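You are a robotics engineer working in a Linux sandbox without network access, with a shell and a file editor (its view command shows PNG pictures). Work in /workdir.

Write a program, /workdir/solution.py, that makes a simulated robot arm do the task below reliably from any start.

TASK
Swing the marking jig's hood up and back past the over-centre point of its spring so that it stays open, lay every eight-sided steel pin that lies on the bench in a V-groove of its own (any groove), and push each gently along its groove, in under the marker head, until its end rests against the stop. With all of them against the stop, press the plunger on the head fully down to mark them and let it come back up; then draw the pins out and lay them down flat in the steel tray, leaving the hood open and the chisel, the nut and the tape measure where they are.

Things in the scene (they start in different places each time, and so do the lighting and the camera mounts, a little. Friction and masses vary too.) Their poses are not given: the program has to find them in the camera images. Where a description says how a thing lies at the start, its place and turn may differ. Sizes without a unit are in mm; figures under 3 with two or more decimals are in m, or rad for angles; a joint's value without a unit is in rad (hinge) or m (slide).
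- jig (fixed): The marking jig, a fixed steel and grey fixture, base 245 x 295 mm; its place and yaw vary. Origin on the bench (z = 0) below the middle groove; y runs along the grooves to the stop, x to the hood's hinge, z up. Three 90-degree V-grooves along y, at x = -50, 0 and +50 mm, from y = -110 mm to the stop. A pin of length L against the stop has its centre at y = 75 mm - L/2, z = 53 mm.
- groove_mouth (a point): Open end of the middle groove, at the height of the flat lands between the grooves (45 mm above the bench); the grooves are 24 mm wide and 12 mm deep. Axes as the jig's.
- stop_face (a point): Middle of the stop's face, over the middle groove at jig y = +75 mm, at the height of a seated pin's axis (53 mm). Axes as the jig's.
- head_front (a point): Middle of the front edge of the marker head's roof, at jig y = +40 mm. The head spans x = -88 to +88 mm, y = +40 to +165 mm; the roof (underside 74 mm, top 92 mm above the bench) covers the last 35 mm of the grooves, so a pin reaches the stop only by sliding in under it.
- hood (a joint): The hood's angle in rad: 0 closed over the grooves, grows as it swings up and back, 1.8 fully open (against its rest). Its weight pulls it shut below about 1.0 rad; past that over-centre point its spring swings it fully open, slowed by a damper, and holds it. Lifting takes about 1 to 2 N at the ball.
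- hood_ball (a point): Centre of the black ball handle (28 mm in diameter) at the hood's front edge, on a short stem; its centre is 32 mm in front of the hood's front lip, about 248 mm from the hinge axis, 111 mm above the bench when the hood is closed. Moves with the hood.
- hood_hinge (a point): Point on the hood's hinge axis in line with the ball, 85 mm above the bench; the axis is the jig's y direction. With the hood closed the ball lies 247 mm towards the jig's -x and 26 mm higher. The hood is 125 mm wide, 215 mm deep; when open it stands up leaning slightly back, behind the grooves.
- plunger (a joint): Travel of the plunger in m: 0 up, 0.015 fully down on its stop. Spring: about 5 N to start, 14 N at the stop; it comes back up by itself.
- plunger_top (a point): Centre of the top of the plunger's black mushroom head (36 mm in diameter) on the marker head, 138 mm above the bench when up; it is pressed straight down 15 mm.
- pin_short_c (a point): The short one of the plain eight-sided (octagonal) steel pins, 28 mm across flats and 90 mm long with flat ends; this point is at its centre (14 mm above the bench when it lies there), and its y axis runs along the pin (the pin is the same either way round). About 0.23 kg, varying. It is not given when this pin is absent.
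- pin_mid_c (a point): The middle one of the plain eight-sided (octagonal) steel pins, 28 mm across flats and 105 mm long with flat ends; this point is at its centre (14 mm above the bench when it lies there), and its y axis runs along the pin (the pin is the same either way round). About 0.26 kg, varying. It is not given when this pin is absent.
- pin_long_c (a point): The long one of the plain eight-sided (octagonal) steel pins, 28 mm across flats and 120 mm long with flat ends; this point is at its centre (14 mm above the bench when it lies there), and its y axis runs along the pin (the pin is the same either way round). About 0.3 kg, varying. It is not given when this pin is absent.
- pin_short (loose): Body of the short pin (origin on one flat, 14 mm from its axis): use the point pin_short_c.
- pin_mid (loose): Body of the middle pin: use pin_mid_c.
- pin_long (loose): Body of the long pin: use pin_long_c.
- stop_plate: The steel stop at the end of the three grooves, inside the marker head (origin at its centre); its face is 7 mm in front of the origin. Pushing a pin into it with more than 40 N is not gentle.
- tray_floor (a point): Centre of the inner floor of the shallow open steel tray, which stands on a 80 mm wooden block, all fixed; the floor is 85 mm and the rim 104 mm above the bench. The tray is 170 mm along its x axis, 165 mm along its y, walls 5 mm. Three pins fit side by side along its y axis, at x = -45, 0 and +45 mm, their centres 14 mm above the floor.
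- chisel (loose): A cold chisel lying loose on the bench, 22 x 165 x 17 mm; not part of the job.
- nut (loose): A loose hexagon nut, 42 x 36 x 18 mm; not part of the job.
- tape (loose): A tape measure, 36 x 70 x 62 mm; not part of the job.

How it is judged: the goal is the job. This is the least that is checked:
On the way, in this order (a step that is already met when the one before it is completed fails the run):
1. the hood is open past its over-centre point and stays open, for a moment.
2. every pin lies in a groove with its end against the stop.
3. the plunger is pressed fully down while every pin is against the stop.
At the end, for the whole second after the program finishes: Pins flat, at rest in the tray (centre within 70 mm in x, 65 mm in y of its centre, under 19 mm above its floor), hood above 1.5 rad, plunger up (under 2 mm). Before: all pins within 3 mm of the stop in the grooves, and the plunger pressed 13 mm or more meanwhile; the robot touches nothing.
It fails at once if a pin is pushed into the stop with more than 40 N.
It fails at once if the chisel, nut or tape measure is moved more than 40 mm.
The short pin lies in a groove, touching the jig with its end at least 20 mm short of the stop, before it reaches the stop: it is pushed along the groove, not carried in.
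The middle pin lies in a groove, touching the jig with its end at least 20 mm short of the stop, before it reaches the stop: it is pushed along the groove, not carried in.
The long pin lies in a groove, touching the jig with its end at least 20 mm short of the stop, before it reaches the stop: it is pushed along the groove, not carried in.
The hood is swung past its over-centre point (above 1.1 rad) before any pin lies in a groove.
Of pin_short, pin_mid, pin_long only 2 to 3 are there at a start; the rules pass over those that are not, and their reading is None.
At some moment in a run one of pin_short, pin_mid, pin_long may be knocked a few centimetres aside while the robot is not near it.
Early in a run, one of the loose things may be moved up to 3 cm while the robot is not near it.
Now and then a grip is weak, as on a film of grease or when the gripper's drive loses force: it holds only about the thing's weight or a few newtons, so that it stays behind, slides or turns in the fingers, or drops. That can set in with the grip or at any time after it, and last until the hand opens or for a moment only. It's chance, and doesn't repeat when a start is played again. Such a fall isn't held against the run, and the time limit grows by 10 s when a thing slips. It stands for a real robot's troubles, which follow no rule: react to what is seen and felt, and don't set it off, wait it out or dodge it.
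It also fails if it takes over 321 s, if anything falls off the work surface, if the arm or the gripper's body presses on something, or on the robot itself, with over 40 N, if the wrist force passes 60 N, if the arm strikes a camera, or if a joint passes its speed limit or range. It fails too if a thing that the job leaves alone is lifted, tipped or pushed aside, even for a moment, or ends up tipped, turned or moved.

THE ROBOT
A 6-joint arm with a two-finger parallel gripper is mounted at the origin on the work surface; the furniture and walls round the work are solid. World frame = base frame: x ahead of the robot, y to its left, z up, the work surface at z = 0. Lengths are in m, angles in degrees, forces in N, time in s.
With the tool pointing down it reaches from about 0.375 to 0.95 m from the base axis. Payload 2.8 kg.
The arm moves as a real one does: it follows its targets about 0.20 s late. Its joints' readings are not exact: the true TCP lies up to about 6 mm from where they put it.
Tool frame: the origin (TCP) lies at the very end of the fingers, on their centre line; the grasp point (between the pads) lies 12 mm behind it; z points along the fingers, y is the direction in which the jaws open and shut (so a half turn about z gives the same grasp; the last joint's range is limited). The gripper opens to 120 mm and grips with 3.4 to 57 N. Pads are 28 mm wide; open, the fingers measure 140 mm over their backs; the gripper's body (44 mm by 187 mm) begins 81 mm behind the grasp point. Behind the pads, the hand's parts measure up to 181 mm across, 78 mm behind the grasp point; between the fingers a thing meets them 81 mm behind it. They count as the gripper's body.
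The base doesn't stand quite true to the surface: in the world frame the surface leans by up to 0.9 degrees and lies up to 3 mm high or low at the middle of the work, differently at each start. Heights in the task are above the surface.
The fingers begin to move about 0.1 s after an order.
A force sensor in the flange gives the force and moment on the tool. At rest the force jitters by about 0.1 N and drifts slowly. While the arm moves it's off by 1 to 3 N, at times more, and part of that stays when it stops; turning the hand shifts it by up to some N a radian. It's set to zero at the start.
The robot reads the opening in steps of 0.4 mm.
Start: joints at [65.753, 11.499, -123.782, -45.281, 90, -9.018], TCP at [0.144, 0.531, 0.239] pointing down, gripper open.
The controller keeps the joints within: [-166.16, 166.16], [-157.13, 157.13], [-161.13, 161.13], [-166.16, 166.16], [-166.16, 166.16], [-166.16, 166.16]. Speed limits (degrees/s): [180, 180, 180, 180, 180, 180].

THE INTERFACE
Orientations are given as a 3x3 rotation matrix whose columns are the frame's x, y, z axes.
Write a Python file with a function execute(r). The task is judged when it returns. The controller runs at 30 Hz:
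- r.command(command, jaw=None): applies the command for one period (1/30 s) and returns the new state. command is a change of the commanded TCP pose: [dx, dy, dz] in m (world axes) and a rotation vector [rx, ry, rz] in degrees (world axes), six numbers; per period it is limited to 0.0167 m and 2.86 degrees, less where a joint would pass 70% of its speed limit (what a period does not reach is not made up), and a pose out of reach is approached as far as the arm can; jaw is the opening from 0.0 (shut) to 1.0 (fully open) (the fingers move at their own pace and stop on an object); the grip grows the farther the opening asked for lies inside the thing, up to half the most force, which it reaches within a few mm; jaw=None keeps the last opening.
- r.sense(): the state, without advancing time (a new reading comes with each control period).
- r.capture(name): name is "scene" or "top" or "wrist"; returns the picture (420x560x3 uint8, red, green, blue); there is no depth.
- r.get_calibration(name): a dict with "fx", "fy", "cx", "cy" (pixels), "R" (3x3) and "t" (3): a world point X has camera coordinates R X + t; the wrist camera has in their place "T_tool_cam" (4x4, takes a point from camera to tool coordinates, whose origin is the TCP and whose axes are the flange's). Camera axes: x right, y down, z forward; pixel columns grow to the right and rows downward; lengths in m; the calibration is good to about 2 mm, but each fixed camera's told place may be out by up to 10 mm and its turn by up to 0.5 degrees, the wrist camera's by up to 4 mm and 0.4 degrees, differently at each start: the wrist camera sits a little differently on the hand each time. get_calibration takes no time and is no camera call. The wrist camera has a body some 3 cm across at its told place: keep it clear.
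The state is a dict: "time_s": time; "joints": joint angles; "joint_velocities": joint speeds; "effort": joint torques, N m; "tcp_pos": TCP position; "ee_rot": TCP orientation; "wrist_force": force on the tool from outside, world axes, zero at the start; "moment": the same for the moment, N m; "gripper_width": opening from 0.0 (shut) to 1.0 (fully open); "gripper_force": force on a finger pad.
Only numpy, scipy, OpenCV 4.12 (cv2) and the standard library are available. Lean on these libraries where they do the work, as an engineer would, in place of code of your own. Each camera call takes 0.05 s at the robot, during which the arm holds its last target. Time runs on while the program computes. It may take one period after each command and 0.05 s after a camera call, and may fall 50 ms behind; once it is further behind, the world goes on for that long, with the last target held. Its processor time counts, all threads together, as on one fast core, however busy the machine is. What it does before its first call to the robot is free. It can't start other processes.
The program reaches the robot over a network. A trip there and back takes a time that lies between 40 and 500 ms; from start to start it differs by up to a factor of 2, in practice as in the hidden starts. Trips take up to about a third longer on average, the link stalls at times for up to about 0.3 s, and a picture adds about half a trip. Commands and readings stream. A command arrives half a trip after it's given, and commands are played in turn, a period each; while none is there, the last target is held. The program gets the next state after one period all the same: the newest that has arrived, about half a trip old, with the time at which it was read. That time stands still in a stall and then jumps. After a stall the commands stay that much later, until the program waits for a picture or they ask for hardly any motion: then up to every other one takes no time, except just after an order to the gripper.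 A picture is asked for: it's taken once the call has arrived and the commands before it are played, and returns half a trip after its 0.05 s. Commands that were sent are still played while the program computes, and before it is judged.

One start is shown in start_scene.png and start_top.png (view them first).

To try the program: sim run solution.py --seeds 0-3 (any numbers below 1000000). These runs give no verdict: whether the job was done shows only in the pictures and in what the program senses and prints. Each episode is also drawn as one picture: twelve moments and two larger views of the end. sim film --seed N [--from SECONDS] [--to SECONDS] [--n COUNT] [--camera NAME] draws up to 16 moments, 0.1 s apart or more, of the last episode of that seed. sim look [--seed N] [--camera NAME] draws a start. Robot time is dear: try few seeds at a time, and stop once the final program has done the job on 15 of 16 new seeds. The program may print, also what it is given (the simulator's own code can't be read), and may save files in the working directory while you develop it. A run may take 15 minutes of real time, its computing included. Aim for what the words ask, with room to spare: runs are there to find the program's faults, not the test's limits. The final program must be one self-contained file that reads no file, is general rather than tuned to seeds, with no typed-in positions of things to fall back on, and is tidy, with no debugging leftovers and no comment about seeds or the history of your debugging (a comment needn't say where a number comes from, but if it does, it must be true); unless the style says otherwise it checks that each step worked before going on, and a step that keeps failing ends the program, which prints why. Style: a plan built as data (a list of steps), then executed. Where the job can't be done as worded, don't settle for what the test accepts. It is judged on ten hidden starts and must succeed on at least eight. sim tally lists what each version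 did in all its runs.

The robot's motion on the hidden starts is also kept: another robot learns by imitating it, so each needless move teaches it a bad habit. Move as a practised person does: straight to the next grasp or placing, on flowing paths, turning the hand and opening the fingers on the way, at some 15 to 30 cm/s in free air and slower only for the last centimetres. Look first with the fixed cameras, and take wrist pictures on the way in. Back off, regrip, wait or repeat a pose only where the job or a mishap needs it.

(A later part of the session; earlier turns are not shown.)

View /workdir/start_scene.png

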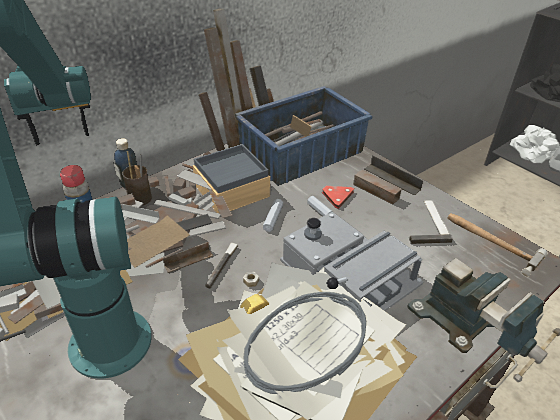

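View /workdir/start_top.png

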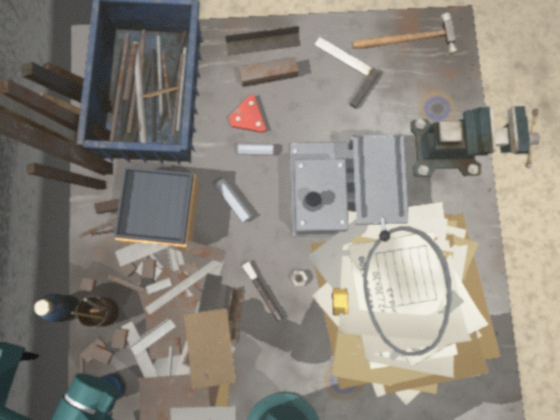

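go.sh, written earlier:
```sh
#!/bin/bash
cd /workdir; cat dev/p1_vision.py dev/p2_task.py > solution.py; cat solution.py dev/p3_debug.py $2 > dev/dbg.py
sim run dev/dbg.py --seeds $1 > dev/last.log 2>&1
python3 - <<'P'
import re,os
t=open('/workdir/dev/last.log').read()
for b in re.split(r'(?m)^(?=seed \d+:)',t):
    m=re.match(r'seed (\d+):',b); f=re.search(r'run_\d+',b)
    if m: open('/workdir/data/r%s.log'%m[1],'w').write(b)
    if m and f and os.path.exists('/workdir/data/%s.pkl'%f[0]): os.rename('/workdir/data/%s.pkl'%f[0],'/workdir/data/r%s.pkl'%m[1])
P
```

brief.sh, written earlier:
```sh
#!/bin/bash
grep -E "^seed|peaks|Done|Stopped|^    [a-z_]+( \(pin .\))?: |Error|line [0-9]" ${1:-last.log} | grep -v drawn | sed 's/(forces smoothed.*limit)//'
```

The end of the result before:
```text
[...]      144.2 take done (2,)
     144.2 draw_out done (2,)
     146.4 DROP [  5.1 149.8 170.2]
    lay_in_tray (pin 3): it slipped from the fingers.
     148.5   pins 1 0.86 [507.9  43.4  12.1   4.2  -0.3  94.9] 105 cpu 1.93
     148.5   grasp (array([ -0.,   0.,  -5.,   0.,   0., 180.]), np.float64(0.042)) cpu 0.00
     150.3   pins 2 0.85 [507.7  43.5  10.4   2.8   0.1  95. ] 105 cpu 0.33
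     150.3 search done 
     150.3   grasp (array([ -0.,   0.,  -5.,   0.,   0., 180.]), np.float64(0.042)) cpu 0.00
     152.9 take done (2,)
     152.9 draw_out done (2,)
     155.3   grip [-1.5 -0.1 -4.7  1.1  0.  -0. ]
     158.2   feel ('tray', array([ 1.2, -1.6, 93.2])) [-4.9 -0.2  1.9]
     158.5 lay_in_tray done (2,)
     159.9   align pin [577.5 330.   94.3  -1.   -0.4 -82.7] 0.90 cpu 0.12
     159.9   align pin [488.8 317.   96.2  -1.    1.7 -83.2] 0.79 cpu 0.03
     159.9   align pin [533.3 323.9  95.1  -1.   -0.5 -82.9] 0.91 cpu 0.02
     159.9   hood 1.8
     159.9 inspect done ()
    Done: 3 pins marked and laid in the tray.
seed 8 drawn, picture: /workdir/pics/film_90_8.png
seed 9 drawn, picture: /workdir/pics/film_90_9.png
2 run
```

```bash
cd /workdir/dev && python3 bump.py 9 37.3 39.8 3; python3 show.py 9 35 128; grep -v "held\|route" ../data/r8.log | tail -22 | cut -c1-150
```

View /workdir/pics/z.png

```text
37.34 [471.8 119.1   8.2] [  -0.    -0.  -135.7] F [-3.2  1.9 -0.4] M [-0.2 -0.2  0.4] w 42 g 0 
37.44 [472.1 119.1   6.8] [  -0.    -0.  -135.7] F [-3.   1.8 -0.2] M [-0.1 -0.2  0.4] w 42 g 0 J23
37.54 [472.3 119.1   6.5] [   0.     0.  -135.7] F [-3.2  1.8 -0.3] M [-0.2 -0.2  0.3] w 42 g 0 
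37.64 [472.3 119.1   6.3] [   0.     0.  -135.7] F [-3.2  1.7 -0.5] M [-0.2  0.   0.4] w 41 g 0 
37.74 [472.2 119.3   6.2] [  -0.     0.1 -135.7] F [-3.7  2.   0.1] M [-0.   0.3  0.4] w 28 g 29 
37.84 [472.3 119.3   6.2] [  -0.     0.1 -135.7] F [-3.7  1.7  0.5] M [-0.2  1.1  0.4] w 28 g 28 
37.94 [472.3 119.3   6.2] [  -0.     0.1 -135.7] F [-3.4  1.6  1. ] M [-0.2  1.   0.3] w 28 g 25 
38.04 [472.3 119.3   6.2] [  -0.     0.1 -135.7] F [-3.1  1.4  0.7] M [-0.2  0.9  0.2] w 28 g 24 
38.14 [472.3 119.3   6.2] [  -0.     0.1 -135.7] F [-3.   1.8  0.5] M [0.  0.7 0.2] w 28 g 24 
38.24 [472.7 119.3   8.9] [  -0.1    0.  -135.7] F [-4.1  1.7 -3.7] M [0.2 1.3 0.2] w 28 g 24 
38.34 [475.2 119.4  19.1] [   0.1    0.2 -135.7] F [-3.3  1.7 -0.3] M [-0.4 -0.   0.2] w 25 g 0 
38.43 [475.6 119.4  30.8] [   0.2    0.3 -135.7] F [-3.1  1.6 -1.6] M [-0.3  0.2  0.3] w 23 g 0 
38.54 [475.9 119.5  47.1] [   0.2    0.3 -135.7] F [-3.3  1.3 -2.2] M [-0.3  0.2  0.3] w 23 g 0 
38.64 [476.6 118.7  63.3] [   0.3    0.5 -135.5] F [-3.8  1.8 -0.7] M [-0.3  0.3  0.4] w 23 g 0 
38.74 [476.9 117.8  73. ] [   0.4    0.6 -135.4] F [-3.   1.  -0.2] M [-0.  -0.1  0.2] w 23 g 0 
38.84 [474.4 117.2  74.8] [   0.2    0.3 -135.4] F [-2.8  2.4 -0.8] M [-0.1  0.2  0.5] w 23 g 0 J38
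38.94 [473.  116.9  75.1] [   0.     0.1 -135.4] F [-3.3  2.1 -0.8] M [-0.2  0.1  0.4] w 23 g 0 
39.04 [472.3 116.8  75.3] [  -0.     0.1 -135.4] F [-2.8  2.  -0.8] M [-0.2  0.1  0.5] w 24 g 0 
39.14 [472.1 116.8  75.4] [  -0.     0.1 -135.4] F [-2.4  2.2 -0.8] M [-0.2 -0.   0.4] w 36 g 0 
39.24 [472.  116.8  75.6] [  -0.     0.1 -135.4] F [-2.7  1.7 -0.7] M [-0.1  0.   0.4] w 38 g 0 
39.34 [472.  116.8  75.7] [  -0.     0.1 -135.4] F [-2.2  1.7 -0.8] M [-0.1 -0.   0.3] w 38 g 0 
39.44 [471.8 116.8  75.8] [  -0.1    0.  -135.4] F [-2.5  1.7 -0.9] M [-0.1 -0.   0.3] w 38 g 0 
39.54 [471.4 116.7  76.9] [  -0.1   -0.  -135.4] F [-3.7  1.7 -1.7] M [-0.4 -0.1  0.3] w 38 g 0 
39.64 [471.  116.8  82.1] [  -0.2   -0.1 -135.4] F [-3.4  0.6 -1.4] M [-0.2 -0.1  0.3] w 38 g 0 
39.74 [471.2 116.8  93. ] [  -0.2   -0.  -135.4] F [-3.   2.6 -2.2] M [-0.1 -0.   0.5] w 38 g 0 
      74.0   pins 1 -0.06 [ 563.2 -177.8   50.1   -0.5   -0.6  -85.3] 105 cpu 0.18
      74.0   pins 1 0.87 [777.8 -79.2  16.2   1.5   0.3  80.9] 105; 0.24 [ 873.6 -184.3   10.1   -6.1    7.7   36.8] 105 cpu 1.27
      74.0   grasp (array([  0.,   0.,  -5.,   0.,   0., 180.]), np.float64(0.042)) cpu 0.00
      75.5   pins 2 0.81 [778.8 -76.8   5.9   0.5  -6.2  80.9] 105 cpu 0.28
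      75.5 search done 
      75.5   grasp (array([ -0.,  -0.,  -5.,   0.,   0., 180.]), np.float64(0.042)) cpu 0.00
    take (pin 3): there is no clear way for the hand.
      77.2   pins 1 0.06 [ 563.1 -178.1   50.2   -0.3   -0.5  -85.3] 105 cpu 0.14
      77.2   pins 1 0.79 [778.1 -78.9  14.1  -0.3  -1.2  81.2] 105; 0.30 [ 858.4 -193.8   18.6   -1.     5.4   39. ] 105 cpu 0.91
      77.2   grasp (array([ -0.,   0.,  -5.,   0.,   0., 180.]), np.float64(0.042)) cpu 0.00
      79.0   pins 2 0.86 [778.2 -77.7   9.3   1.4  -0.2  81.1] 105 cpu 0.36
      79.0 search done 
      79.0   grasp (array([ -0.,   0.,  -5.,   0.,   0., 180.]), np.float64(0.042)) cpu 0.01
    take (pin 3): there is no clear way for the hand.
      81.0   pins 1 -0.09 [ 563.4 -179.5   50.1   -0.4   -0.6  -85.3] 105 cpu 0.23
      81.0   pins 1 0.91 [778.6 -77.6  12.    0.4   0.9  81.2] 105; 0.25 [ 873.9 -184.5   10.    -5.8    8.1   36.7] 105 cpu 1.35
      81.0   grasp (array([  0.,  -0.,  -5.,   0.,   0., 180.]), np.float64(0.042)) cpu 0.00
      82.7   pins 2 0.80 [778.4 -78.9   9.9   1.4  -2.8  80.9] 105 cpu 0.38
      82.7 search done 
      82.7   grasp (array([ -0.,   0.,  -5.,   0.,   0., 180.]), np.float64(0.042)) cpu 0.01
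    take (pin 3): there is no clear way for the hand.
    Stopped: this step failed 5 times.
```

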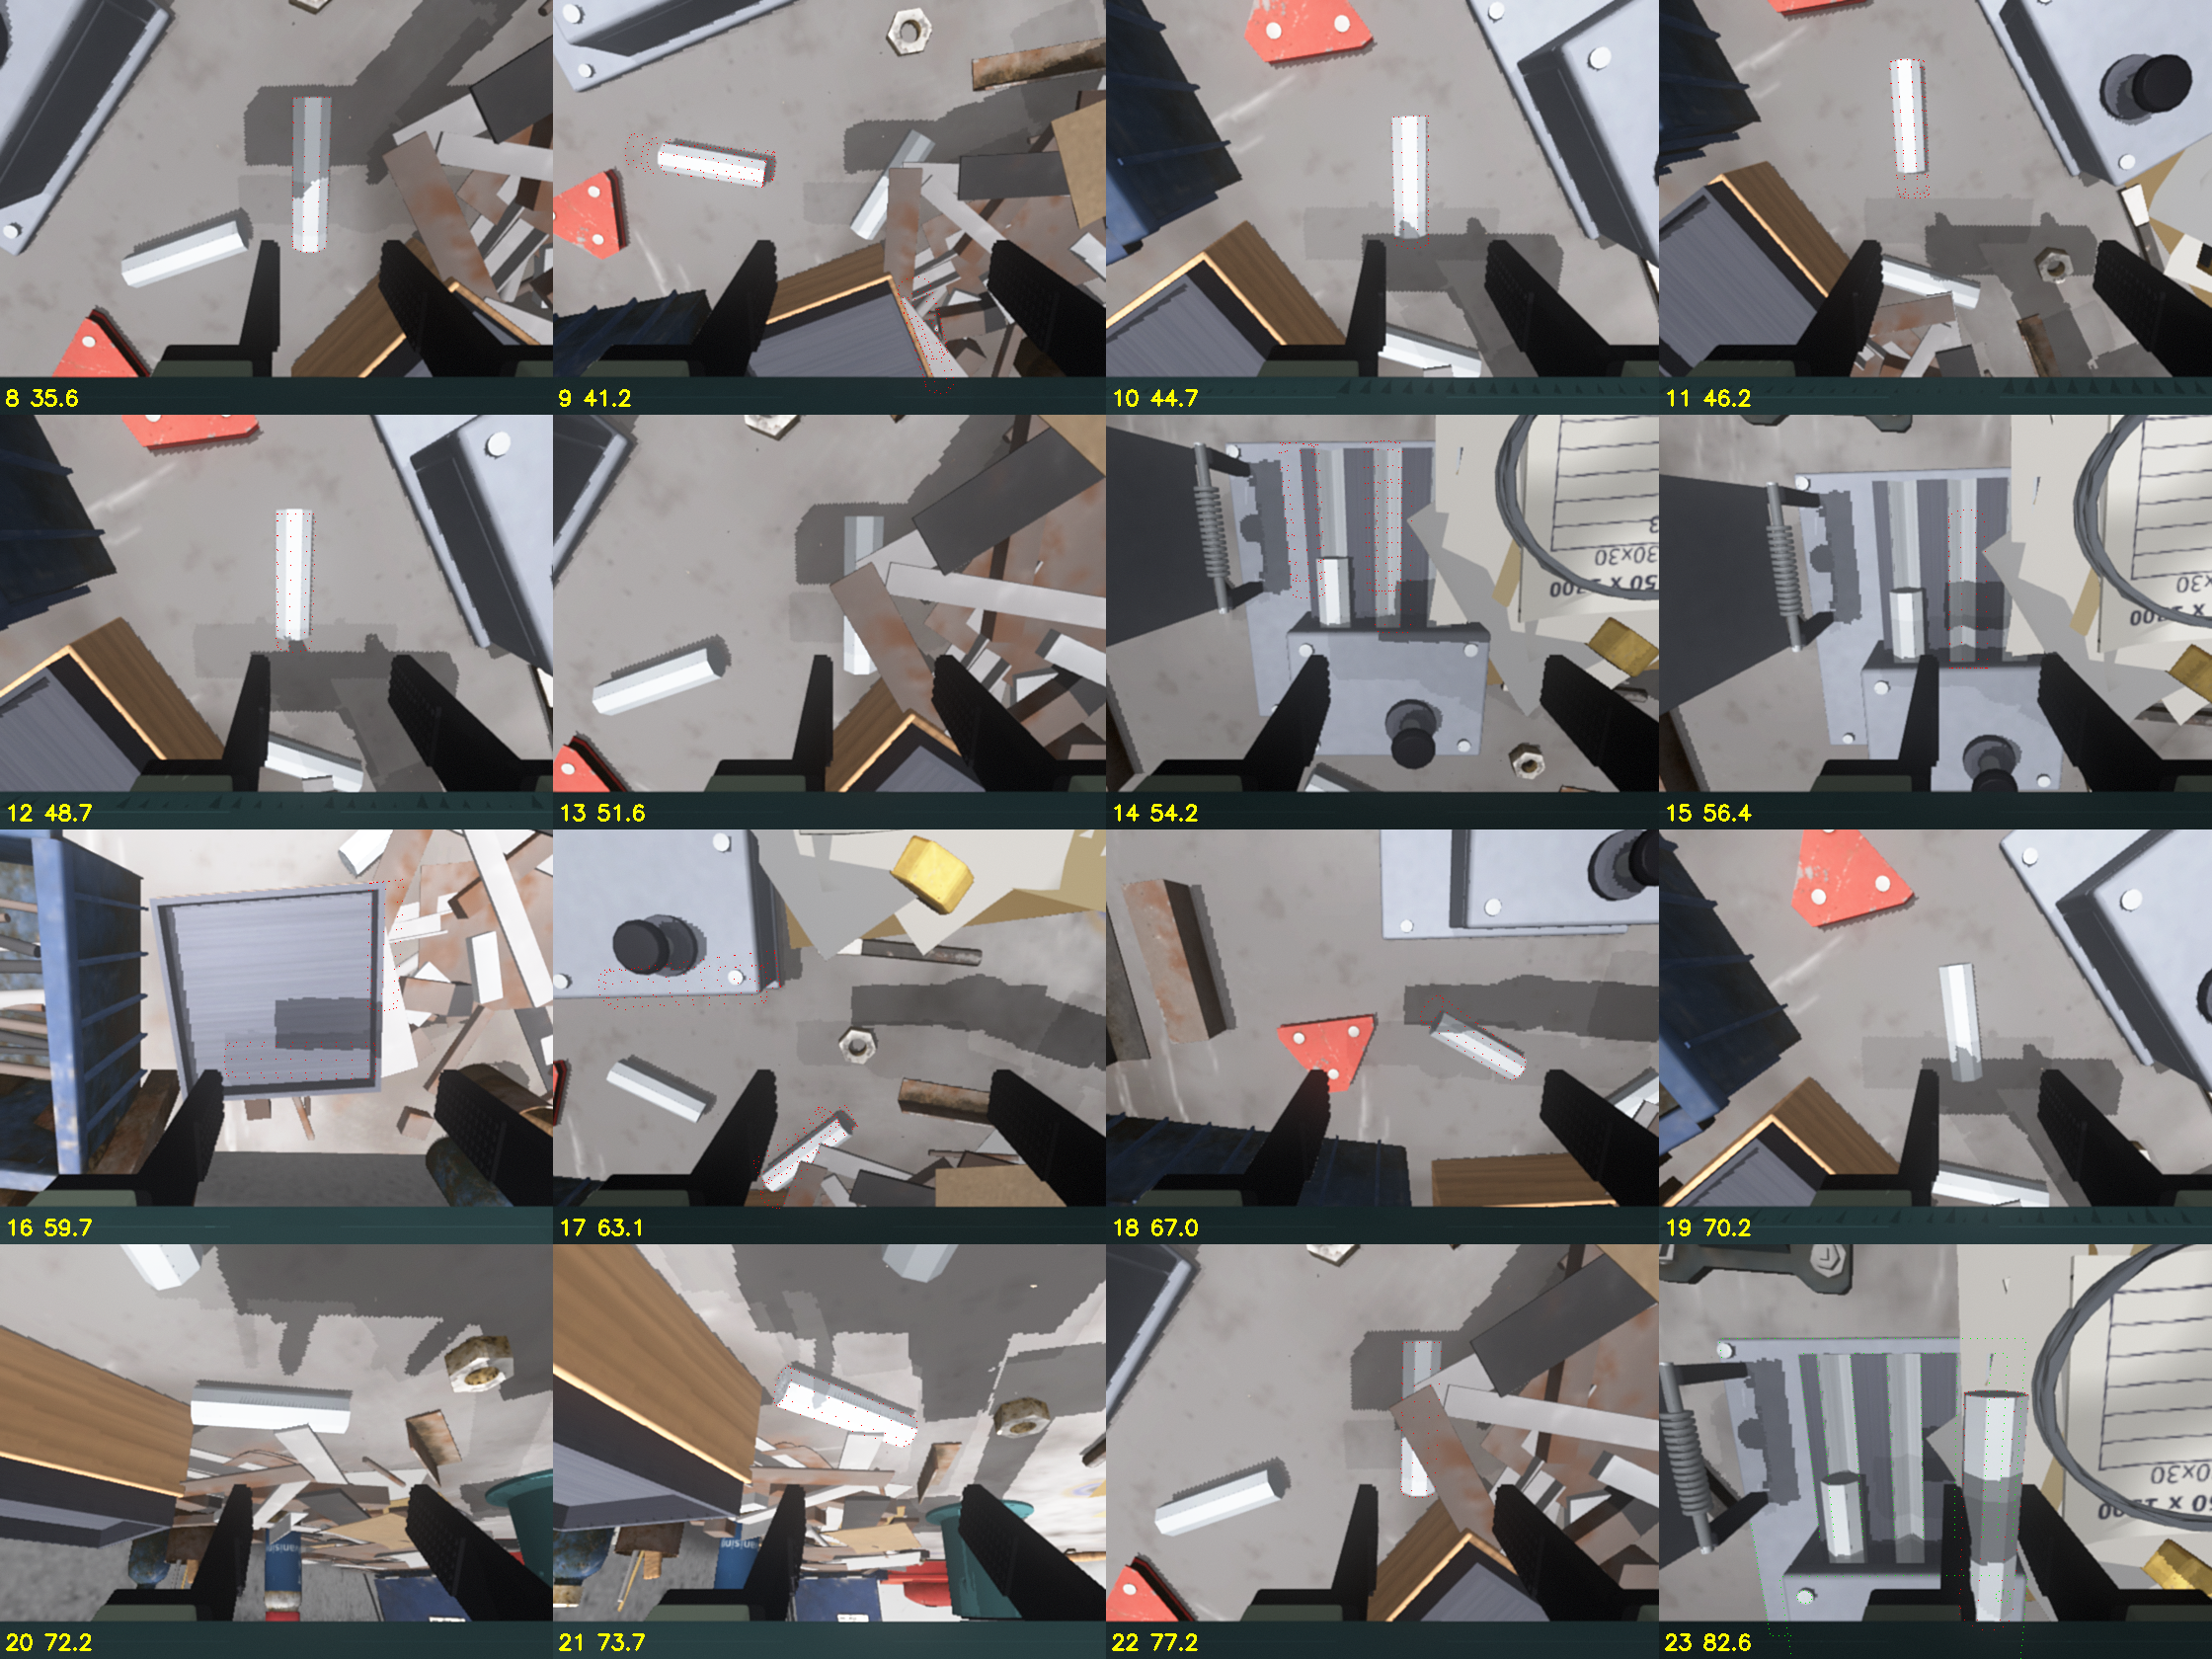

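```bash
cd /workdir/dev && cat > e5.py <<'E'
from ed import *
t.block('    def search(self','    def look_closely','''    def search(self, pin):
        """Looks for a pin that has fallen or been moved: round its last place first, then farther and farther off."""
        scene, last = self.scene, pin.pose
        if pin.real and self.look_round(pin, last[:3, 3]):
            return
        scrap = scene.scrap_corner()
        places = [scrap, scene.tray[:3, 3], *apply(scene.jig, mm((0, 280, 0), (0, 0, 0), (-150, 170, 0), (200, 150, 0)))]
        places.sort(key=lambda place: np.linalg.norm((place - last[:3, 3])[:2]))
        for place in scene.stray_pins(self.arm.look_from_above(), pin) + places if pin.real else [scrap]:
            if self.look_low(pin) if place is scrap else self.look_round(pin, place):
                return
        pin.pose = last
        if not pin.real and len(scene.pins) > 2:
            scene.pins.remove(pin)
        raise Mishap("the pin cannot be found")

    def look_low(self, pin):
        sightings = pin.untried(self.look_under_scrap(pin))
        if sightings and sightings[0].score > (PARTLY_SEEN if pin.real else CLEARLY_SEEN):
            pin.pose, pin.length, pin.known = sightings[0].pose, sightings[0].length, "covered"
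        return pin.known == "covered"

    def look_round(self, pin, place):
        """Looks for a pin within a hand's length of a place, at any height; tells whether it was found."""
        scene, lengths = self.scene, self.seen_lengths(pin)
        x, y, _ = local(scene.jig, place)
        yaw = -90 if y < ROOF_Y else np.clip(heading(self.arm.target) - heading(scene.jig), -110, 20)
        self.travel(scene.raised(hand_at(scene.jig, (x, y, 0.2), yaw) @ pose(mm(-30, 25, 0)), 0.11), 0.11)
        view = self.arm.look()
        view.cover(apply(scene.jig, box_corners(MOUTH_BOX)))  # a groove's mouth looks like a pin's end
        for other in scene.others(pin):
            view.cover(apply(other.pose, box_corners(other.box)))
        sightings = find_pins_in_grooves(view, scene.jig, scene.free_grooves(pin), lengths) if y < 0.15 else []
        for height in mm(18, 62, 105, 40, 84):
            if all(sighting.score < CLEARLY_SEEN + 0.15 for sighting in sightings):
                sightings += find_pins([view], scene.at_height(place, height), 0.17, lengths, scene.resting(pin), fallen=True)
        for score, T, length in pin.untried(sightings)[:2]:
            if score > CLEARLY_SEEN - 0.1:
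                pin.pose, pin.length = T, length
                if scene.groove_of(pin) is not None or self.look_closely(pin, view):
                    pin.known = "exactly"
                    return True
        return False

''')
t('''    def look_under_scrap(self, pin=None):''','''    def look_under_scrap(self, pin=None):''')
t('''        scene, views = self.scene, []
        spot = scene.at_height(PIN_AREA[0] + mm(65, 305, 0), PIN_RADIUS)
''','''        scene, spot, self.low_views = self.scene, self.scene.scrap_corner(), []
''')
t('views.append(self.arm.look())','self.low_views.append(self.arm.look())')
t('''        return views, find_pins(views, spot + mm(30, -15, 0), 0.115, PIN_LENGTHS,
                                lambda''','''        return find_pins(self.low_views, spot + mm(30, -15, 0), 0.115, self.seen_lengths(pin) if pin else PIN_LENGTHS,
                         lambda''')
t('''        self.low_views, sightings = self.look_under_scrap()
        for score, T, length in sightings[:3 - len(scene.pins)]:''','''        for score, T, length in self.look_under_scrap()[:3 - len(scene.pins)]:''')
t('''    def search(self''','''    def seen_lengths(self, pin):
        return [pin.length] if pin.seen_whole else self.lengths_for(pin)

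    def search(self''')
t('''    def longest(self, pin):
        return pin.length if pin.seen_whole else max(self.lengths_for(pin))
''','''    def longest(self, pin):
        return max(self.seen_lengths(pin))
''')
t('''        self.departure = []  # waypoints''','''        self.low_views = []  # the last pictures taken under the scrap
        self.departure = []  # waypoints''')
t('''    def at_height(self''','''    def scrap_corner(self):
        """The corner of the pins' area that the scrap overhangs."""
        return self.at_height(PIN_AREA[0] + mm(65, 305, 0), PIN_RADIUS)

    def stray_pins(self, top, pin):
        """The places where the top picture shows a pin that none of the others accounts for."""
        poses = [self.jig @ np.linalg.inv(self.jig_from_above) @ T for T in find_plain_pins(top, lambda point: True)]
        return [T[:3, 3] for T in poses if all(distance(T, other.pose) > 0.025 for other in self.others(pin))
                and self.resting(pin)(T[None], pin.length)[0] and np.hypot(*T[:2, 3]) < 0.9][:2]

    def at_height(self''')
t('''    def hand_for(self''','''    def untried(self, sightings):
        """Separate sightings, best first, marked down where the fingers have already missed it."""
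        return separate(s._replace(score=s.score - 0.15 * sum(distance(s.pose, T) < 0.02 for T in self.misses))
                        for s in sightings)

    def hand_for(self''')
t.block('    def look_closely','    # ---- handling pins','''    def look_closely(self, pin, *earlier):
        """Looks at a pin from above its grasp, since it may have been knocked; tells whether it is there."""
        scene, centre, lengths = self.scene, pin.pose[:3, 3], self.seen_lengths(pin)
        grasp, opening = scene.plan_grasp(pin, self.arm.target) or (scene.facing(pin, self.arm.target), 0)
        level = pose(centre - grasp[:3, 1] * local(grasp, centre)[1], turn("z", heading(grasp)))
        opening = max(opening, 52 * MM)
        self.travel(scene.raised(hand_at(level, mm(-25, 0, 105)), opening, 0.01), opening)
        pin.view = view = self.arm.look()
        if box_distance(CRATE_BOX, local(scene.crate, centre)) < 0.11:
            crate, match = align(view, CRATE, scene.crate @ nudges(span(4, 2), span(8, 2)), (2, 3, 1, 0.1, 0.1, 0.5))
            if match > 0.4:
                scene.crate = crate
        propped = bool(earlier) and scene.room(pin.pose[None], axis_points(pin.length), scene.others(pin))[0] < 0.022
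        centre = centre if propped else scene.at_height(centre, PIN_RADIUS)
        covered, resting = pin.known == "covered", scene.resting(pin)
        enough = 0 if covered else CLEARLY_SEEN
        sightings = find_pins([*(self.low_views if covered else earlier), view], centre, 0.02, lengths, resting, 3, propped)
        if not earlier and all(sighting.score < enough for sighting in sightings):
            sightings = find_pins([view], centre, 0.1, lengths, resting, 3)
        if not sightings or sightings[0].score < enough:
            return False
        _, pin.pose, pin.length = sightings[0]
        if not propped:  # the bench tells the height better than a picture does
            ray, excess = view.eye - pin.pose[:3, 3], local(scene.jig, pin.pose[:3, 3])[2] - PIN_RADIUS
            pin.pose = shifted(pin.pose, -0.65 * excess * ray / ray[2])
        if not covered:
            pin.known, pin.seen_whole = "exactly", True
        return True

''')
t('''            axis = np.outer(np.linspace(-0.5, 0.5, 7), (length, 0, 0))
''','''            axis = axis_points(length)
''')
t('''def surface_points''','''def axis_points(length):
    return np.outer(np.linspace(-0.5, 0.5, 7), (length, 0, 0))


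def surface_points''')
t.block('            if cost.min() < best[0]:','    def standoff','''            for i in np.argsort(cost):
                if cost[i] >= best[0]:
                    break
                if self.room(nudges(z=(80, 160)) @ poses[i], hand_points(opening[i])).min() > 0:
                    best = cost[i], (poses[i], opening[i])
        return best[1]

''')
t('best = np.inf, None, None','best = np.inf, None')
t('''for the easiest grip that has room."""''','''for the easiest grip that has room, also above it; None if there is none."""''')
t('''        grasp, opening = scene.plan_grasp(pin, arm.target)
''','''        choice = scene.plan_grasp(pin, arm.target)
        if choice is None:
            pin.known = "lost"
            raise Mishap("there is no room for the fingers beside the pin")
        grasp, opening = choice
''')
t.block('        options = np.array(list(product((0, 3, 6, 10)','        corners = np.concatenate([np.tile(start','''        options = np.array(list(product((0, 3, 6, 10), (11, 14, 17, 20), (0, 0.13, 0.17, 0.22, 0.3), range(4))))
        knots = options[:, :2].astype(int)
        swerves = mm((0, 0, 0), (-50, 0, 0), (0, 70, 0), (0, 160, 0)) @ self.jig[:3, :3].T
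        offsets = np.maximum(options[:, 2:3] - heights[knots], 0)[..., None] * UP + swerves[options[:, 3:].astype(int)]
''')
t('''        for i in np.unique(lengths.round(5), return_index=True)[1]:''','''        for margin, i in product((margin, margin / 3), np.unique(lengths.round(5), return_index=True)[1]):''')
p=Ed('p3_debug.py')
p('None if r[0] is None else','None if r is None else')
d=Ed('drop.py')
d('''if j is not None and abs(j-FIRM_GRIP/FULL_OPENING)<1e-6:''','''if j is not None and abs(j-LIGHT_GRIP/FULL_OPENING)<1e-6 and HOODS: s.hw=round(HOODS.pop(0)*30)
        if s.hw is not None:
            s.hw-=1
            if s.hw==0: j=0.33; say('DROP hood')
            if s.hw==-9: j=LIGHT_GRIP/FULL_OPENING; s.hw=None
        elif j is not None and abs(j-FIRM_GRIP/FULL_OPENING)<1e-6:''')
d('hold=0; n=0;','hw=None; hold=0; n=0;')
d('DROPS=eval','HOODS,DROPS=eval')
d("if s.hold==k: j=0.32","if s.hold==k: j=0.34")
E
python3 e5.py; echo '[2.0],[None,1.5,None,2.0,None,None,1.0,None,1.9,None,3.2]' > drops.txt; ./go.sh 8,10,11 dev/drop.py; ./brief.sh; grep DROP last.log
```

```text
seed 8: ran (136.37 s, 6.2 s of it while the program computed)
  peaks : {'wrist_N': 32.59, 'joint_speed': 0.46}
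    open_hood: it slipped from the fingers.
    lay_in_groove (pin 2): it slipped from the fingers.
    lay_in_groove (pin 3): it slipped from the fingers.
    lay_in_tray (pin 2): it slipped from the fingers.
    lay_in_tray (pin 3): it slipped from the fingers.
    draw_out (pin 3): the fingers did not close on it.
    lay_in_tray (pin 3): it slipped from the fingers.
    Done: 3 pins marked and laid in the tray.
seed 10: ran (98.02 s, 6.48 s of it while the program computed)
  peaks : {'wrist_N': 27.66, 'joint_speed': 0.34}
    open_hood: it slipped from the fingers.
    lay_in_groove (pin 2): it slipped from the fingers.
    lay_in_tray (pin 1): it slipped from the fingers.
    Done: 2 pins marked and laid in the tray.
seed 11: ran (147.52 s, 8.72 s of it while the program computed)
  peaks : {'wrist_N': 46.6, 'joint_speed': 0.29}
    open_hood: it slipped from the fingers.
    lay_in_groove (pin 2): it slipped from the fingers.
    lay_in_groove (pin 3): it slipped from the fingers.
    lay_in_tray (pin 2): it slipped from the fingers.
    lay_in_tray (pin 3): it slipped from the fingers.
    draw_out (pin 3): the fingers did not close on it.
    lay_in_tray (pin 3): it slipped from the fingers.
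    lay_in_tray (pin 3): it slipped from the fingers.
    Done: 3 pins marked and laid in the tray.
       8.5 DROP hood
      37.7 DROP [ -6.8 260.8 140. ]
      60.9 DROP [ 49.5  68.8 132.1]
      94.7 DROP [-49.5 -21.4  48.8]
     111.9 DROP [  6.2  45.9 166.5]
     128.5 DROP [ 16.2 467.4 140.3]
       8.5 DROP hood
      41.0 DROP [ 87.3 202.7 136.6]
      73.2 DROP [ 48.6  96.1 131.2]
       8.5 DROP hood
      38.7 DROP [ 65.6 191.8 128.5]
      62.8 DROP [ -7.  167.2 171.1]
     100.5 DROP [ 51.2 -20.6  49.3]
     118.9 DROP [-20.6  43.8 165.2]
     139.1 DROP [-167.1  492.7  152.2]
```

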